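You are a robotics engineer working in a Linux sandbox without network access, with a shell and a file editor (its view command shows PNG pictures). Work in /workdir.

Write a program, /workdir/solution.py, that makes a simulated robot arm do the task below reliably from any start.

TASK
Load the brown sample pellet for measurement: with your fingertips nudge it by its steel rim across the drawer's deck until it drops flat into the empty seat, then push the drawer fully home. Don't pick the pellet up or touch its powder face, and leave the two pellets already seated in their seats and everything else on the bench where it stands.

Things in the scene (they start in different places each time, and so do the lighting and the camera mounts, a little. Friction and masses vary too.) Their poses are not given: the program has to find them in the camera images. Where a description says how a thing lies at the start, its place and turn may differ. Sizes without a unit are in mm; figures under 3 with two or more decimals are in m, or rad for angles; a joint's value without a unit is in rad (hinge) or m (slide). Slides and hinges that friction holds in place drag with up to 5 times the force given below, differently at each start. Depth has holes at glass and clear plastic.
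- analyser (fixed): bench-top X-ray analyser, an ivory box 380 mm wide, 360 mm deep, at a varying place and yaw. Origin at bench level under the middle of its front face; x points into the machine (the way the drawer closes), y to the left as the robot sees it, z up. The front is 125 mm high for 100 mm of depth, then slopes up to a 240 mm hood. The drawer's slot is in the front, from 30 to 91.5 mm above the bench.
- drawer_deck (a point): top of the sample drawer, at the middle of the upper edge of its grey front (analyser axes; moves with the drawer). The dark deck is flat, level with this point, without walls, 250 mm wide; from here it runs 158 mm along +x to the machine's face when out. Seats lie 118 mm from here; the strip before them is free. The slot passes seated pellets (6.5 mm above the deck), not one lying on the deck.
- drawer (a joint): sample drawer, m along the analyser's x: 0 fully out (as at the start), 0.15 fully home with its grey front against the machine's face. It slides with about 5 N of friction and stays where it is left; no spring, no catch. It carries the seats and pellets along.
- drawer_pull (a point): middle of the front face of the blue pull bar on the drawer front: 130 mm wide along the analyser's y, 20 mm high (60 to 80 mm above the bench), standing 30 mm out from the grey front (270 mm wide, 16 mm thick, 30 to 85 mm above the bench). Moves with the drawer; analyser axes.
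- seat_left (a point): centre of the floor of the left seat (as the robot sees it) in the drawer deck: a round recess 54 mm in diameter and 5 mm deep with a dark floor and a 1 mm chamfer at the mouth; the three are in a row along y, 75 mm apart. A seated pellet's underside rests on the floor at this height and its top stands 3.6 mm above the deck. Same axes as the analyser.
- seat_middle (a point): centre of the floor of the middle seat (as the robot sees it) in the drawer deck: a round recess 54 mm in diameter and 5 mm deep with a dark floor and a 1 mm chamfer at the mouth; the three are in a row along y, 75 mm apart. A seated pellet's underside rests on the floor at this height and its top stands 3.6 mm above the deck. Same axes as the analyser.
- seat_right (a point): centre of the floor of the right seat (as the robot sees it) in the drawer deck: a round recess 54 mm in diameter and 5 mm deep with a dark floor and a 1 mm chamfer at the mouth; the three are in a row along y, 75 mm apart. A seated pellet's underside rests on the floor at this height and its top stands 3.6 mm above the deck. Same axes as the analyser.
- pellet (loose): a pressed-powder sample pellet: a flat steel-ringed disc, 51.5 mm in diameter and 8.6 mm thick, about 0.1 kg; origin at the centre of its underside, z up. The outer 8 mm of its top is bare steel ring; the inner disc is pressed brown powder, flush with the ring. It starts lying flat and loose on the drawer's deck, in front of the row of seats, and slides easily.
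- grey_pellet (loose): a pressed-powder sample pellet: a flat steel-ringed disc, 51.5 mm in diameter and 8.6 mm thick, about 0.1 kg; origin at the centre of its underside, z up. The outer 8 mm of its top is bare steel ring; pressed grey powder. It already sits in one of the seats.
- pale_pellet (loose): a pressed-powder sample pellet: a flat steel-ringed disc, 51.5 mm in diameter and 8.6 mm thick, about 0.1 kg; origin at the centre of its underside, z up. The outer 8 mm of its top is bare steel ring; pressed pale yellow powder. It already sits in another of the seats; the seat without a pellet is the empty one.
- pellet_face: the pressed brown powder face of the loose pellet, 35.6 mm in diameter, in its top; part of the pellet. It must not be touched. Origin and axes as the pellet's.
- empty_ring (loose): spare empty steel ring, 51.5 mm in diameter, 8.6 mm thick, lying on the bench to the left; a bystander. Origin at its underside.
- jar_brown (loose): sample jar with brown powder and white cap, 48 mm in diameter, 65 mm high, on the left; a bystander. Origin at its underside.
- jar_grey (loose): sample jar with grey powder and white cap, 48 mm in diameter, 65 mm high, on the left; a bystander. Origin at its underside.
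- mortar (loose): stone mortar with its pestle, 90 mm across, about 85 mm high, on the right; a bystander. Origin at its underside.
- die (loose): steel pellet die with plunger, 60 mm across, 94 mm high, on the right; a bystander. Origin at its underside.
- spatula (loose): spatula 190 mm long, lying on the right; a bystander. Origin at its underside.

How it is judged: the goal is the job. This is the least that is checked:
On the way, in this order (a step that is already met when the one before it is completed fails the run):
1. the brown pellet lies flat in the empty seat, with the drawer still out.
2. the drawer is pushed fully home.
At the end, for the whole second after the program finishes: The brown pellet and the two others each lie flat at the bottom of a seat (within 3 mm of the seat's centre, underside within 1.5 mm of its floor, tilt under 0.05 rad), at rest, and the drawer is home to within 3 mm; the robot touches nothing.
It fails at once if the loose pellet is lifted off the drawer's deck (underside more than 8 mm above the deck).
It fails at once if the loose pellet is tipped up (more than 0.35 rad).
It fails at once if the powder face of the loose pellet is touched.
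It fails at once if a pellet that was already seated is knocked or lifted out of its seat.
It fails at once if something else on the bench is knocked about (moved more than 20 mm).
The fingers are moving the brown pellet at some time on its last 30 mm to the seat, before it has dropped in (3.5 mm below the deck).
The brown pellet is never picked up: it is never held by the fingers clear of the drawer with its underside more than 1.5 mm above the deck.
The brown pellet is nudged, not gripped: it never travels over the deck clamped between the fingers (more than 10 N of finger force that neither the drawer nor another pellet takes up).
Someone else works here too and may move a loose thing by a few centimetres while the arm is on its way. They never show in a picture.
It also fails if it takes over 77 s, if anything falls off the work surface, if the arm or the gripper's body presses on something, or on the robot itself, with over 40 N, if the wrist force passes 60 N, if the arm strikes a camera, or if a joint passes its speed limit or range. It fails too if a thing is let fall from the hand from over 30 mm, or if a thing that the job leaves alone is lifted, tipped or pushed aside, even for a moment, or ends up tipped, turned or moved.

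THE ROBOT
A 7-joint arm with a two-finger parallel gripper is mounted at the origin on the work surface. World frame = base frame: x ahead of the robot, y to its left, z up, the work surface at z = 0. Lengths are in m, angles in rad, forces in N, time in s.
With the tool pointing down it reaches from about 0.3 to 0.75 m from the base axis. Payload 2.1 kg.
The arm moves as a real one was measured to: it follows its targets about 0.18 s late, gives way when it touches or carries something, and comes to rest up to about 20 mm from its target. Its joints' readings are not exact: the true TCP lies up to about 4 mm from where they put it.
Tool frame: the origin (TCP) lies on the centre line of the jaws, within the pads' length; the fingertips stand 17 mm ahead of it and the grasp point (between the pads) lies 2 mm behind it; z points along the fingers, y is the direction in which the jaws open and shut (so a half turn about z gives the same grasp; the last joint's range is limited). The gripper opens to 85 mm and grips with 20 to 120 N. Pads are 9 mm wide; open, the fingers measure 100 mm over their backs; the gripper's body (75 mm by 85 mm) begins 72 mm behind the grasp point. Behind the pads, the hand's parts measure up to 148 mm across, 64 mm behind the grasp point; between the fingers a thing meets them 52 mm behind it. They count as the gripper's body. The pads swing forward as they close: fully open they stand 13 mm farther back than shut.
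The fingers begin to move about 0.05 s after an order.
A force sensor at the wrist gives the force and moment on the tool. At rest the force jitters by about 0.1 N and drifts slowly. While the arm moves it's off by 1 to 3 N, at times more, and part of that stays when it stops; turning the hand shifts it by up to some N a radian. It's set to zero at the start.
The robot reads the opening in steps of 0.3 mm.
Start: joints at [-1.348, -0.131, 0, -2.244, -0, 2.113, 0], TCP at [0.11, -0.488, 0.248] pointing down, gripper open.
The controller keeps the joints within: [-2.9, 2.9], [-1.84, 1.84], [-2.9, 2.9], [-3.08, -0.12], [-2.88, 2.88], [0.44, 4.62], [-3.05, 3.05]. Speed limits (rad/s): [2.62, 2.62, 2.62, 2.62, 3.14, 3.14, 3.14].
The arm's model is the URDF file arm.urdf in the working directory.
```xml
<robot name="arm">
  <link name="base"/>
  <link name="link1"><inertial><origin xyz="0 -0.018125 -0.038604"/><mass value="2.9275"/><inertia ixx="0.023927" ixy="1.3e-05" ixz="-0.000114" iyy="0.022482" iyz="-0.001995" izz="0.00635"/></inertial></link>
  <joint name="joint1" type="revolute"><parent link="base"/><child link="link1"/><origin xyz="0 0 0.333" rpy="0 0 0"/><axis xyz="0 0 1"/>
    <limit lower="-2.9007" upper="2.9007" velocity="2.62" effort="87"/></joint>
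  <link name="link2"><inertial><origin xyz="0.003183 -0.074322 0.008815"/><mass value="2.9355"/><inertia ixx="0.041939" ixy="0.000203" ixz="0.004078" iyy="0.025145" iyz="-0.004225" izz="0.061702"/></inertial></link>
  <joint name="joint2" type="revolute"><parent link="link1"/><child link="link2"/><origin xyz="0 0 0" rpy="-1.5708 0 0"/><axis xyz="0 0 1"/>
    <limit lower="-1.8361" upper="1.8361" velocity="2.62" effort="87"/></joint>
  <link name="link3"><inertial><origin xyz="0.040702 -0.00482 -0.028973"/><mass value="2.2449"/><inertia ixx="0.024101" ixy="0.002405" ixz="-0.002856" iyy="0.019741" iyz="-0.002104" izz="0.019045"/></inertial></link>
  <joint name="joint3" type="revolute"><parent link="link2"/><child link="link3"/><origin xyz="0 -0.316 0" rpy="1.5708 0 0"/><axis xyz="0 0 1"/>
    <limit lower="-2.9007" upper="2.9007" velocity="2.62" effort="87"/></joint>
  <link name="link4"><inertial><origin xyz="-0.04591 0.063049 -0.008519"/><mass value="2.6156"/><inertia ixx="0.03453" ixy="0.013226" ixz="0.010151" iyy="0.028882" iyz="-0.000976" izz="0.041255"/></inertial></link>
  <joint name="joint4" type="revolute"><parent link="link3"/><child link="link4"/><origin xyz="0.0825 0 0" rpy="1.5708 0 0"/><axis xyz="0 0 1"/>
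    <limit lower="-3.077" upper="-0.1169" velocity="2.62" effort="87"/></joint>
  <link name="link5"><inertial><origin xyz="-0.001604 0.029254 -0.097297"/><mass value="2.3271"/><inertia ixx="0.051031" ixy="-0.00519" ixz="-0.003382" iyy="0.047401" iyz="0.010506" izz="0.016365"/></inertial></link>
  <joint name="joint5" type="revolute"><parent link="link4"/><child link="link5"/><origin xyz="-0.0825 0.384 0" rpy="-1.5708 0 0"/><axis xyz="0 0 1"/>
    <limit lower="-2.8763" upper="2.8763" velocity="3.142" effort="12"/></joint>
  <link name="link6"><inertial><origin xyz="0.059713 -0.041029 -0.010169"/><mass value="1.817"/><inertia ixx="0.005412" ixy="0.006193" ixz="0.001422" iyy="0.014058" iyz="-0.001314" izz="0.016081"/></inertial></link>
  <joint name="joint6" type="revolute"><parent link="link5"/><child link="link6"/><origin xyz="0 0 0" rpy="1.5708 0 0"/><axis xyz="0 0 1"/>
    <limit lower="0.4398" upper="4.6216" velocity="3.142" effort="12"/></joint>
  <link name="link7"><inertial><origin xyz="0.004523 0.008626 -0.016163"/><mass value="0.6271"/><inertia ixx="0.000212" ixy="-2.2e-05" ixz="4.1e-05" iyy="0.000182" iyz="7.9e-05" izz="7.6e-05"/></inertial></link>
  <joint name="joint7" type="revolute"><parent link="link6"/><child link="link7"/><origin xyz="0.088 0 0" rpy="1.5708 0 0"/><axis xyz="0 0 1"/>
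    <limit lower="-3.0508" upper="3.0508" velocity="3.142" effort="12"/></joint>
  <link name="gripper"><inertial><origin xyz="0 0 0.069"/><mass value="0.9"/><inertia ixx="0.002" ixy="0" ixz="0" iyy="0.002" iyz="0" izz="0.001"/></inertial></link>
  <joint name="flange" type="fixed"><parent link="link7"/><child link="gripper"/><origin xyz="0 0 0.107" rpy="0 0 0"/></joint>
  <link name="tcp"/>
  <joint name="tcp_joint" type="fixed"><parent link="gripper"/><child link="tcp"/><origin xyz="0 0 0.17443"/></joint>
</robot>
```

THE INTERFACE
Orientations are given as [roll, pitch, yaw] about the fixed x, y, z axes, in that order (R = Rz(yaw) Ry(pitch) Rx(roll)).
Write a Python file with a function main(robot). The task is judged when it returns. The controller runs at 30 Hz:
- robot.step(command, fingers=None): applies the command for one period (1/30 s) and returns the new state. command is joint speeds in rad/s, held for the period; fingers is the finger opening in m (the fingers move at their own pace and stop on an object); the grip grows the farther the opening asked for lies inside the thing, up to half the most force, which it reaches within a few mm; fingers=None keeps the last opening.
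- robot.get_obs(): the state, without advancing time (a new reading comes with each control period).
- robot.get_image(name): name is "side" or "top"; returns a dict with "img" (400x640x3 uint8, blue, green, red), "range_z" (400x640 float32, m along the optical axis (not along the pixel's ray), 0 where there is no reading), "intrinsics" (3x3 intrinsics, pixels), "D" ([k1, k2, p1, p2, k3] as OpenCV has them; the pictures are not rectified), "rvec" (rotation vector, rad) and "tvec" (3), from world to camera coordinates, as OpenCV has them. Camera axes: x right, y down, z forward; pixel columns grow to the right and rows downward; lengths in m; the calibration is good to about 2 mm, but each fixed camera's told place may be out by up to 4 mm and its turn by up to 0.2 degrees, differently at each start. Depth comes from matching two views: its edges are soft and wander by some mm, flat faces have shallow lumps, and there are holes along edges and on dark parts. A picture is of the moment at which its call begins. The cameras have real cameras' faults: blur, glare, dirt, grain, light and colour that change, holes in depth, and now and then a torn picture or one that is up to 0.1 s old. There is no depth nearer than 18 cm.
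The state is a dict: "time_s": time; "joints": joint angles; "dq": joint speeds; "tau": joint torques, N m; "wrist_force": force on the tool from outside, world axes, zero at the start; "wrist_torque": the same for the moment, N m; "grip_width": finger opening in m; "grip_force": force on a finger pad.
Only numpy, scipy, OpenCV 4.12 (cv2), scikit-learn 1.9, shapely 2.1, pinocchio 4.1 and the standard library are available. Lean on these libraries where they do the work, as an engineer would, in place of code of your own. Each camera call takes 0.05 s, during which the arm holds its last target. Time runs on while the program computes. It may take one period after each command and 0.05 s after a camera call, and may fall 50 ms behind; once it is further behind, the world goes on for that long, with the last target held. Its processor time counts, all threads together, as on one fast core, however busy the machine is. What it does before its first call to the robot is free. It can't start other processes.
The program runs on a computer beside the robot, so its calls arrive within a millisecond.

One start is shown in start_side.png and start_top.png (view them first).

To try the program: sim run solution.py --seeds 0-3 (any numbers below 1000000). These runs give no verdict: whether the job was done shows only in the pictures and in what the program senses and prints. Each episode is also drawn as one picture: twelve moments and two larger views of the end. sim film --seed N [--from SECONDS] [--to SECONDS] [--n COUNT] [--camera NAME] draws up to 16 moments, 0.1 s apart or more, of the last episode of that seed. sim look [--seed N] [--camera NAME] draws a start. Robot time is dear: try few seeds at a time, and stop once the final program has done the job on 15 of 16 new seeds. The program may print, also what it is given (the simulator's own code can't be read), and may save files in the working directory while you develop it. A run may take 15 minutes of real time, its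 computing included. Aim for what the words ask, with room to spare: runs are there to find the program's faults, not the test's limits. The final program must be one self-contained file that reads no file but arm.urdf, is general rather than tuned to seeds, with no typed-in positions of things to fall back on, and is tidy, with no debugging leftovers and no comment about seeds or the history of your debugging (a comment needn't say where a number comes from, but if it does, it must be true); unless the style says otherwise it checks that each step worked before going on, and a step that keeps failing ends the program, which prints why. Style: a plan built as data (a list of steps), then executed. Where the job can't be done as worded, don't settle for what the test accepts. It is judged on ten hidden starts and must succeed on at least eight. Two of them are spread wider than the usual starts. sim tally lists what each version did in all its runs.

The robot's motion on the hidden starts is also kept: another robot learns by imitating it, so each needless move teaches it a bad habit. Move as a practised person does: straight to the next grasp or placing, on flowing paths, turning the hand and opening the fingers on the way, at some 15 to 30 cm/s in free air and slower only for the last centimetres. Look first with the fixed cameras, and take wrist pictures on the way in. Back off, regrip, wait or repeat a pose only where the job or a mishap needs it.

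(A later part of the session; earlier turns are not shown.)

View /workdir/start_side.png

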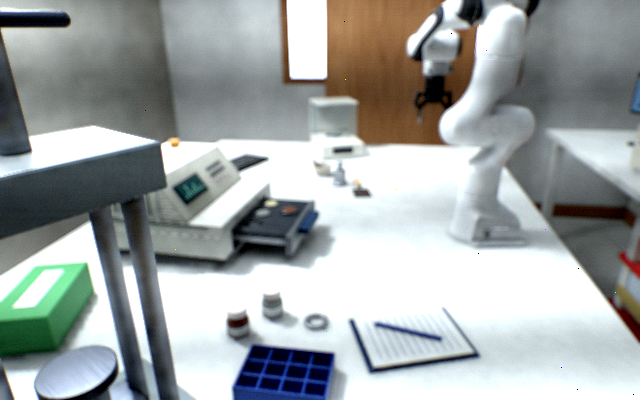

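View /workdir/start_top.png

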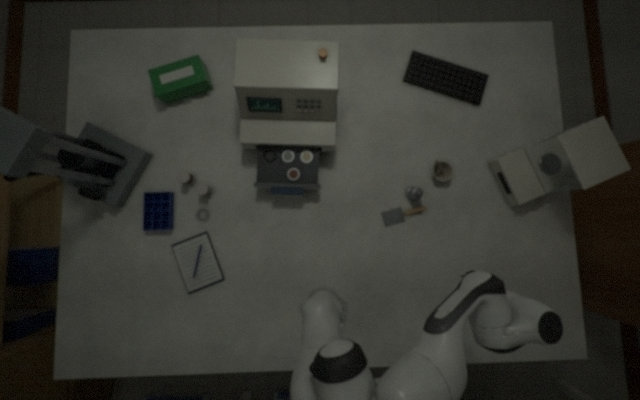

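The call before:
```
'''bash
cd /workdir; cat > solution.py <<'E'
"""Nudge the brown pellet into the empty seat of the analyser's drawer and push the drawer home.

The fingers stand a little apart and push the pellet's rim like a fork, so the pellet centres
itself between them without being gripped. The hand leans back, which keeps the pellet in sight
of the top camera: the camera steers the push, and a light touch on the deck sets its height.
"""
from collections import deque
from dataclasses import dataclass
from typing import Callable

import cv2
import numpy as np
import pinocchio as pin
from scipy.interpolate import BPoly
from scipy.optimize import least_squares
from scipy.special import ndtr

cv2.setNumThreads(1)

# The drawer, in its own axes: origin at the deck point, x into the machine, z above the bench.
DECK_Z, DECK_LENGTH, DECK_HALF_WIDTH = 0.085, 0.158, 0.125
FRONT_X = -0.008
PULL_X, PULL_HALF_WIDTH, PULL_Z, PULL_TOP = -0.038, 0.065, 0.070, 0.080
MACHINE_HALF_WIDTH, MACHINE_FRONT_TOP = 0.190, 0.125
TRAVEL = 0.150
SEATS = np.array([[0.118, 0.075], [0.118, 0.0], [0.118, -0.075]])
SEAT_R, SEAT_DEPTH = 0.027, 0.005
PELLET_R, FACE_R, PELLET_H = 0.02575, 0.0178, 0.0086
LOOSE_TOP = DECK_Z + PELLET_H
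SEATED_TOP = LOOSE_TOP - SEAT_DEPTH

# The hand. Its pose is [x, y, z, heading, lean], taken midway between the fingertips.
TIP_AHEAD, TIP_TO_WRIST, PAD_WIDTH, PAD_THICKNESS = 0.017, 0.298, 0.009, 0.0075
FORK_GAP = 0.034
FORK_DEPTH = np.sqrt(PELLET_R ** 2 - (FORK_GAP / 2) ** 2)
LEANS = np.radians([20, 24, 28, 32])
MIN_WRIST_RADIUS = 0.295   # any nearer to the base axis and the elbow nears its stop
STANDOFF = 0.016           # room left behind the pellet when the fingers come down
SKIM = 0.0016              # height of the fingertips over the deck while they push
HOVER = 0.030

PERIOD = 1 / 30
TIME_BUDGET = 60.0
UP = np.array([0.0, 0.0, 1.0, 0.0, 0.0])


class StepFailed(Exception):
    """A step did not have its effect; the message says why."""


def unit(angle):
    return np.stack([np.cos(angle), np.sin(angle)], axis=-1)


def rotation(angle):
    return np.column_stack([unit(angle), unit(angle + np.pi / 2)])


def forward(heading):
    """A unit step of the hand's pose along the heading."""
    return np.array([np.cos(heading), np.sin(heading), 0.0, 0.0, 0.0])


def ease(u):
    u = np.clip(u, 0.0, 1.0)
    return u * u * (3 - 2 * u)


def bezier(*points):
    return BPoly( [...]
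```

```text
     lean   zmin   zmax    lat   over    bar     Fz   vfly  vpush  vback     t0     t2     t3     q4     q7
 0  32.00   0.82   1.87  -0.02   0.66  30.03   4.59   1.61   0.35   1.90   3.48   7.48   9.10  -2.86   2.10
 1  32.00   1.10   2.47  -0.08   0.62  28.47   2.90   1.32   0.22   1.49   3.38   6.80   8.42  -2.95   1.97
 2  32.00   1.08   1.96  -0.19   0.31  30.55   3.78   1.32   0.19   1.84   3.58   7.32   8.97  -2.86   1.95
 3  28.00   0.93   1.96   0.05   0.66  27.80   4.08   0.88   0.50   2.04   3.25   6.73   8.42  -3.03   1.72
 4  32.00   1.09   1.78  -0.34   0.81  28.68   4.45   1.38   0.34   1.24   3.75   8.20   9.92  -2.81   2.31
 5  24.00   0.75   2.22  -0.44   0.45  30.20   4.54   1.29   0.46   1.42   3.28   8.55  10.27  -2.95   2.09
 6  32.00   1.15   2.14  -0.12   0.55  29.28   2.30   1.22   0.23   2.02   3.38   7.23   8.88  -2.86   1.91
 7  28.00   0.79   2.53   0.05   0.30  29.20   4.30   1.88   0.26   1.25   3.42   8.70  10.38  -3.00   2.28
 8  32.00   0.63   2.45  -0.32   0.18  22.07   4.58   1.79   0.39   2.05   2.92   8.30   9.98  -2.95   2.17
 9  24.00   1.11   1.90  -0.18   0.23  31.39   3.03   0.89   0.44   2.06   3.02   6.65   8.30  -2.83   1.56
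10  28.00   1.12   1.97   0.47   0.47  30.28   2.89   0.92   0.55   1.95   2.98   6.65   8.17  -2.91   1.60
11  32.00   1.13   1.80   0.00   0.30  29.32   4.29   1.78   0.28   1.64   3.42   8.80  10.55  -2.78   2.21
12  28.00   0.94   2.38   0.21   0.30  29.80   4.74   1.41   0.96   1.55   2.72   6.02   7.67  -2.93   1.47
13  28.00   1.06   2.22   0.38   0.58  29.58   3.67   0.98   0.46   2.05   3.58   7.22   9.00  -3.05   1.72
14  28.00   1.13   1.89  -0.17   0.57  28.63   4.55   1.46   0.14   1.09   3.82   7.55   9.20  -2.90   1.86
15  32.00   1.17   2.11   0.02   0.49  27.69   3.60   1.46   0.18   2.03   2.78   6.82   8.60  -3.04   2.06
16  24.00   1.04   2.08  -0.10   0.17  29.81   4.53   0.81   0.22   0.59   3.32   6.55   8.13  -2.74   1.45
17  28.00   0.97   2.27  -0.24   0.14  29.97   2.76   0.89   0.33   2.03   3.55   7.47   9.15  -3.05   1.80
18  32.00   0.92   2.23   0.07   0.47  26.03   3.97   1.12   0.60   2.08   2.98   6.73   8.38  -2.82   1.83
19  28.00   0.93   2.15  -0.45   0.46  30.32   3.78   0.93   0.36   1.41   3.62   6.92   8.57  -2.84   1.54
20  32.00   1.12   2.14  -0.08   0.22  29.94   3.16   1.30   0.36   2.02   3.52   7.18   8.80  -2.97   1.93
21  32.00   0.90   1.86   0.07   0.37  29.19   3.49   1.57   0.22   1.99   3.25   7.80   9.55  -2.95   2.11
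22  32.00   0.97   1.77   0.19   0.27  31.25   2.84   1.26   0.31   2.03   3.48   7.37   9.02  -2.92   1.91
23  32.00   1.14   1.85  -0.15   0.42  29.00   4.76   1.53   0.16   1.78   3.62   7.68   9.37  -2.95   2.07
24  24.00   0.97   2.17  -0.43   0.33  30.91   2.90   0.93   0.79   1.15   3.02   6.72   8.33  -2.77   0.95
25  32.00   0.83   1.93   0.08   0.21  30.59   4.17   1.85   0.87   2.08   2.62   6.03   7.65  -2.80   1.83
26  32.00   1.15   2.16  -0.55   0.40  21.84   3.55   1.21   0.39   2.06   3.45   7.12   8.67  -2.98   1.95
27  27.00   0.23   2.36   1.39   0.23  27.21   2.48   1.14   0.79   2.05   3.38   6.93   8.52  -3.03   1.40
28 the hand did not get in front of the pull bar
29  20.00   1.11   1.79   0.16   0.46  28.75   5.08   0.88   0.26   1.38   3.37   7.50   9.18  -3.03   1.82
30  20.00   1.05   2.26   0.16   0.38  29.34   2.22   0.94   0.82   0.93   3.22   6.97   8.52  -3.03   0.81
31  28.00   0.12   2.17  -0.66   0.35  30.10   4.77   1.70   0.42   2.06   3.05   7.82   9.53  -3.06   2.13
32  32.00   1.01   2.13  -0.02   0.21  28.80   3.32   1.03   0.32   2.04   3.52   7.03   8.65  -2.85   1.81
33  32.00   1.09   1.98  -0.02   0.35  23.74   4.55   1.87   0.50   2.09   3.32   8.60  10.28  -3.06   2.27
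34 the hand did not get in front of the pull bar
35  32.00   1.00   1.52  -0.01   0.02  28.92   4.70   1.60   0.35   1.49   3.42   8.92  10.60  -2.87   2.35
36  32.00   0.99   1.92  -0.22   0.66  30.65   4.30   1.56   0.41   1.15   3.72   8.73  10.38  -2.72   2.41
37  32.00   0.76   1.98   0.04   0.19  29.24   4.48   1.71   0.35   2.05   3.32   8.63  10.35  -3.02   2.18
38  32.00   1.06   1.96  -0.14   0.33  25.38   2.93   1.50   0.23   2.08   3.32   7.28   9.03  -3.04   2.05
39  32.00   0.77   2.08   0.36   0.46  26.36   4.47   1.51   0.65   2.07   2.95   7.98   9.70  -2.72   2.00
40  32.00   0.41   2.06   0.23   0.60  28.26   4.84   1.75   0.37   2.05   2.95   7.87   9.55  -3.04   2.17
41  28.00   1.08   2.41  -0.10   0.11  29.04   3.52   0.84   0.27   0.95   3.25   6.62   8.23  -2.69   1.56
42 the hand did not get in front of the pull bar
43  28.00   0.99   2.05  -0.07   0.26  25.21   3.60   1.38   0.82   2.06   3.15   6.63   8.22  -2.94   1.59
44  32.00   0.76   1.81   0.33   0.32  26.70   3.75   2.02   0.80   2.06   2.98   6.32   7.83  -3.00   2.26
45  32.00   1.13   1.86   0.38   0.67  26.28   4.81   1.24   0.45   2.04   3.38   8.68  10.40  -2.76   2.06
46  28.00   0.21   1.93  -0.29   0.25  30.47   3.51   1.16   0.31   1.38   3.78   8.98  10.70  -2.77   2.09
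47  32.00   1.17   2.39  -0.53   0.13  28.90   3.37   1.02   0.33   2.01   4.12   7.93   9.62  -2.93   1.80
48  32.00   1.03   1.76  -0.15   0.24  27.99   4.33   1.08   0.37   2.07   4.02   9.57  11.25  -3.03   2.25
49  32.00   1.08   2.36   0.05   0.26  28.29   2.64   1.36   0.30   2.04   3.45   6.87   8.42  -3.04   1.99
50  28.00   1.01   2.24  -0.18   0.11  29.37   3.76   1.44   0.51   1.48   3.62   9.62  11.23  -2.89   2.31
51  32.00   1.14   1.62  -0.05   0.52  28.14   4.59   1.47   0.14   1.10   3.42   7.02   8.73  -2.90   2.06
52  32.00   0.74   1.88  -0.29   0.42  24.18   4.49   1.98   0.77   2.06   2.95   6.47   8.12  -2.95   2.24
53  32.00   1.17   2.09  -0.70   0.40  29.54   4.00   0.99   0.86   2.08   3.75   8.08   9.83  -2.83   1.86
54  32.00   1.35   2.08   0.01   0.43  26.26   2.53   1.52   0.19   2.04   2.82   6.72   8.47  -3.03   2.06
55  32.00   0.64   2.00   0.01   0.25  23.24   4.48   1.86   0.98   2.08   3.18   6.48   8.03  -2.83   1.97
56  32.00   1.20   2.00  -0.12   0.55  25.55   2.73   1.02   0.33   2.02   2.95   7.05   8.83  -2.71   1.81
57  28.00   0.96   2.14  -0.24   0.08  30.72   3.90   0.81   0.32   1.51   3.22   6.88   8.47  -2.88   1.74
58  28.00   0.88   2.26  -0.02   0.11  29.71   4.49   0.94   0.28   2.01   3.92   8.15   9.90  -2.94   1.81
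59  28.00   1.07   2.31  -0.06   0.49  31.07   2.76   1.50   0.23   0.82   3.65   6.88   8.43  -2.95   1.87
data/run_5903394.pkl 0.25098633766174316 [39.5  8.6] 32.0
aim 0.012849807739257812
  2.4 reach be 12ms False
  2.8 reach be 13ms False
  3.3 reach be 11ms False
  4.1 reach be 13ms (array([39.8,  8.2]), array([74. , -4.6]), 66)
  4.1 reach be 13ms (array([39.8,  8.1]), array([73.3, -4.2]), 66)
  4.2 reach be 13ms (array([39.8,  8.1]), array([71.6, -3. ]), 63)
  5.1 reach be 12ms False
  7.0 nudge th 11ms False
  7.2 nudge th 11ms False
  7.4 nudge th 11ms False
  7.6 nudge th 12ms False
  7.8 nudge th 11ms False
  8.0 nudge th 11ms False
  8.3 nudge th 11ms False
  8.5 nudge th 12ms False
  8.7 nudge th 10ms False
  8.9 nudge th 10ms False
  10.4 check th 13ms False
  10.4 check th 12ms False
  10.5 check th 13ms False
  11.5 check th 12ms (array([117.7, -74.1]), array([72.8,  0.2]), 38)
  11.5 check th 13ms (array([117.6, -74.1]), array([72. ,  0.1]), 37)
  11.6 check th 13ms (array([117.6, -74.1]), array([70.5, -0.1]), 36)
  13.5 reach be 10ms False
  16.2 check th 15ms False
  16.3 check th 12ms False
  16.3 check th 12ms False
  17.3 check th 12ms (array([118.2, -73.3]), array([71.6,  0.1]), 70)
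  17.4 check th 12ms (array([118.3, -73.3]), array([70.7,  0.4]), 69)
  17.4 check th 12ms (array([118.3, -73.4]), array([69. ,  0.7]), 68)
  18.2 reach be 10ms False
  21.0 check th 14ms False
  21.1 check th 15ms False
  21.1 check th 14ms False
data/run_90708126.pkl 0.2268688678741455 [ 40.8 -29.9] 28.0
aim 0.012758493423461914
  3.1 reach be 13ms False
  3.5 reach be 11ms False
  3.8 reach be 12ms False
  4.6 reach be 11ms (array([ 40.7, -30.3]), array([76. ,  1.9]), 61)
  4.7 reach be 12ms (array([ 40.7, -30.2]), array([75.5,  1.6]), 60)
  4.7 reach be 12ms (array([ 40.6, -30.1]), array([73.5,  0.6]), 58)
  5.6 reach be 12ms False
  6.4 reach be 12ms (array([ 40.6, -30.2]), array([76.4,  2.3]), 62)
  6.4 reach be 12ms (array([ 40.2, -30.3]), array([75.4,  2.2]), 61)
  6.5 reach be 12ms (array([ 41.1, -29.9]), array([74. ,  0.4]), 59)
  7.3 reach be 11ms False
data/run_96391489.pkl 0.21733999252319336 [ 39.7 -28.5] 24.000000000000004
aim 0.012588024139404297
  2.8 reach be 12ms (array([ 39.8, -28.5]), array([22.6, -0.6]), 42)
  3.2 reach be 11ms (array([ 39.7, -28.5]), array([14.5, -4.5]), 34)
  3.5 reach be 12ms (array([ 39.8, -28.7]), array([14.3, -5.1]), 34)
  5.4 nudge th 11ms (array([ 51.5, -21. ]), array([ 0.9, -1.8]), 21)
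  5.6 nudge th 12ms (array([ 57.7, -16.4]), array([-0.5,  1.8]), 20)
  5.8 nudge th 12ms (array([ 61.5, -14.9]), array([-5.3,  4.2]), 15)
  6.0 nudge th 12ms (array([ 73.5, -10.1]), array([-4.1,  5.6]), 16)
  6.3 nudge th 12ms (array([85.4, -7.9]), array([-4. ,  5.6]), 15)
  6.5 nudge th 11ms (array([96.7, -5.8]), array([-2.7,  5.9]), 15)
  6.7 nudge th 12ms (array([101. ,  -5.6]), array([-4.8,  5.8]), 13)
  8.1 check th 11ms (array([117.5,   0.3]), array([9.7, 5.1]), 25)
  8.2 check th 11ms (array([117.3,   0.4]), array([9.6, 5.2]), 25)
  8.2 check th 12ms (array([117.5,   0.4]), array([9.9, 5.1]), 25)
  13.1 check th 20ms False
  13.1 check th 20ms False
  13.2 check th 20ms False
```

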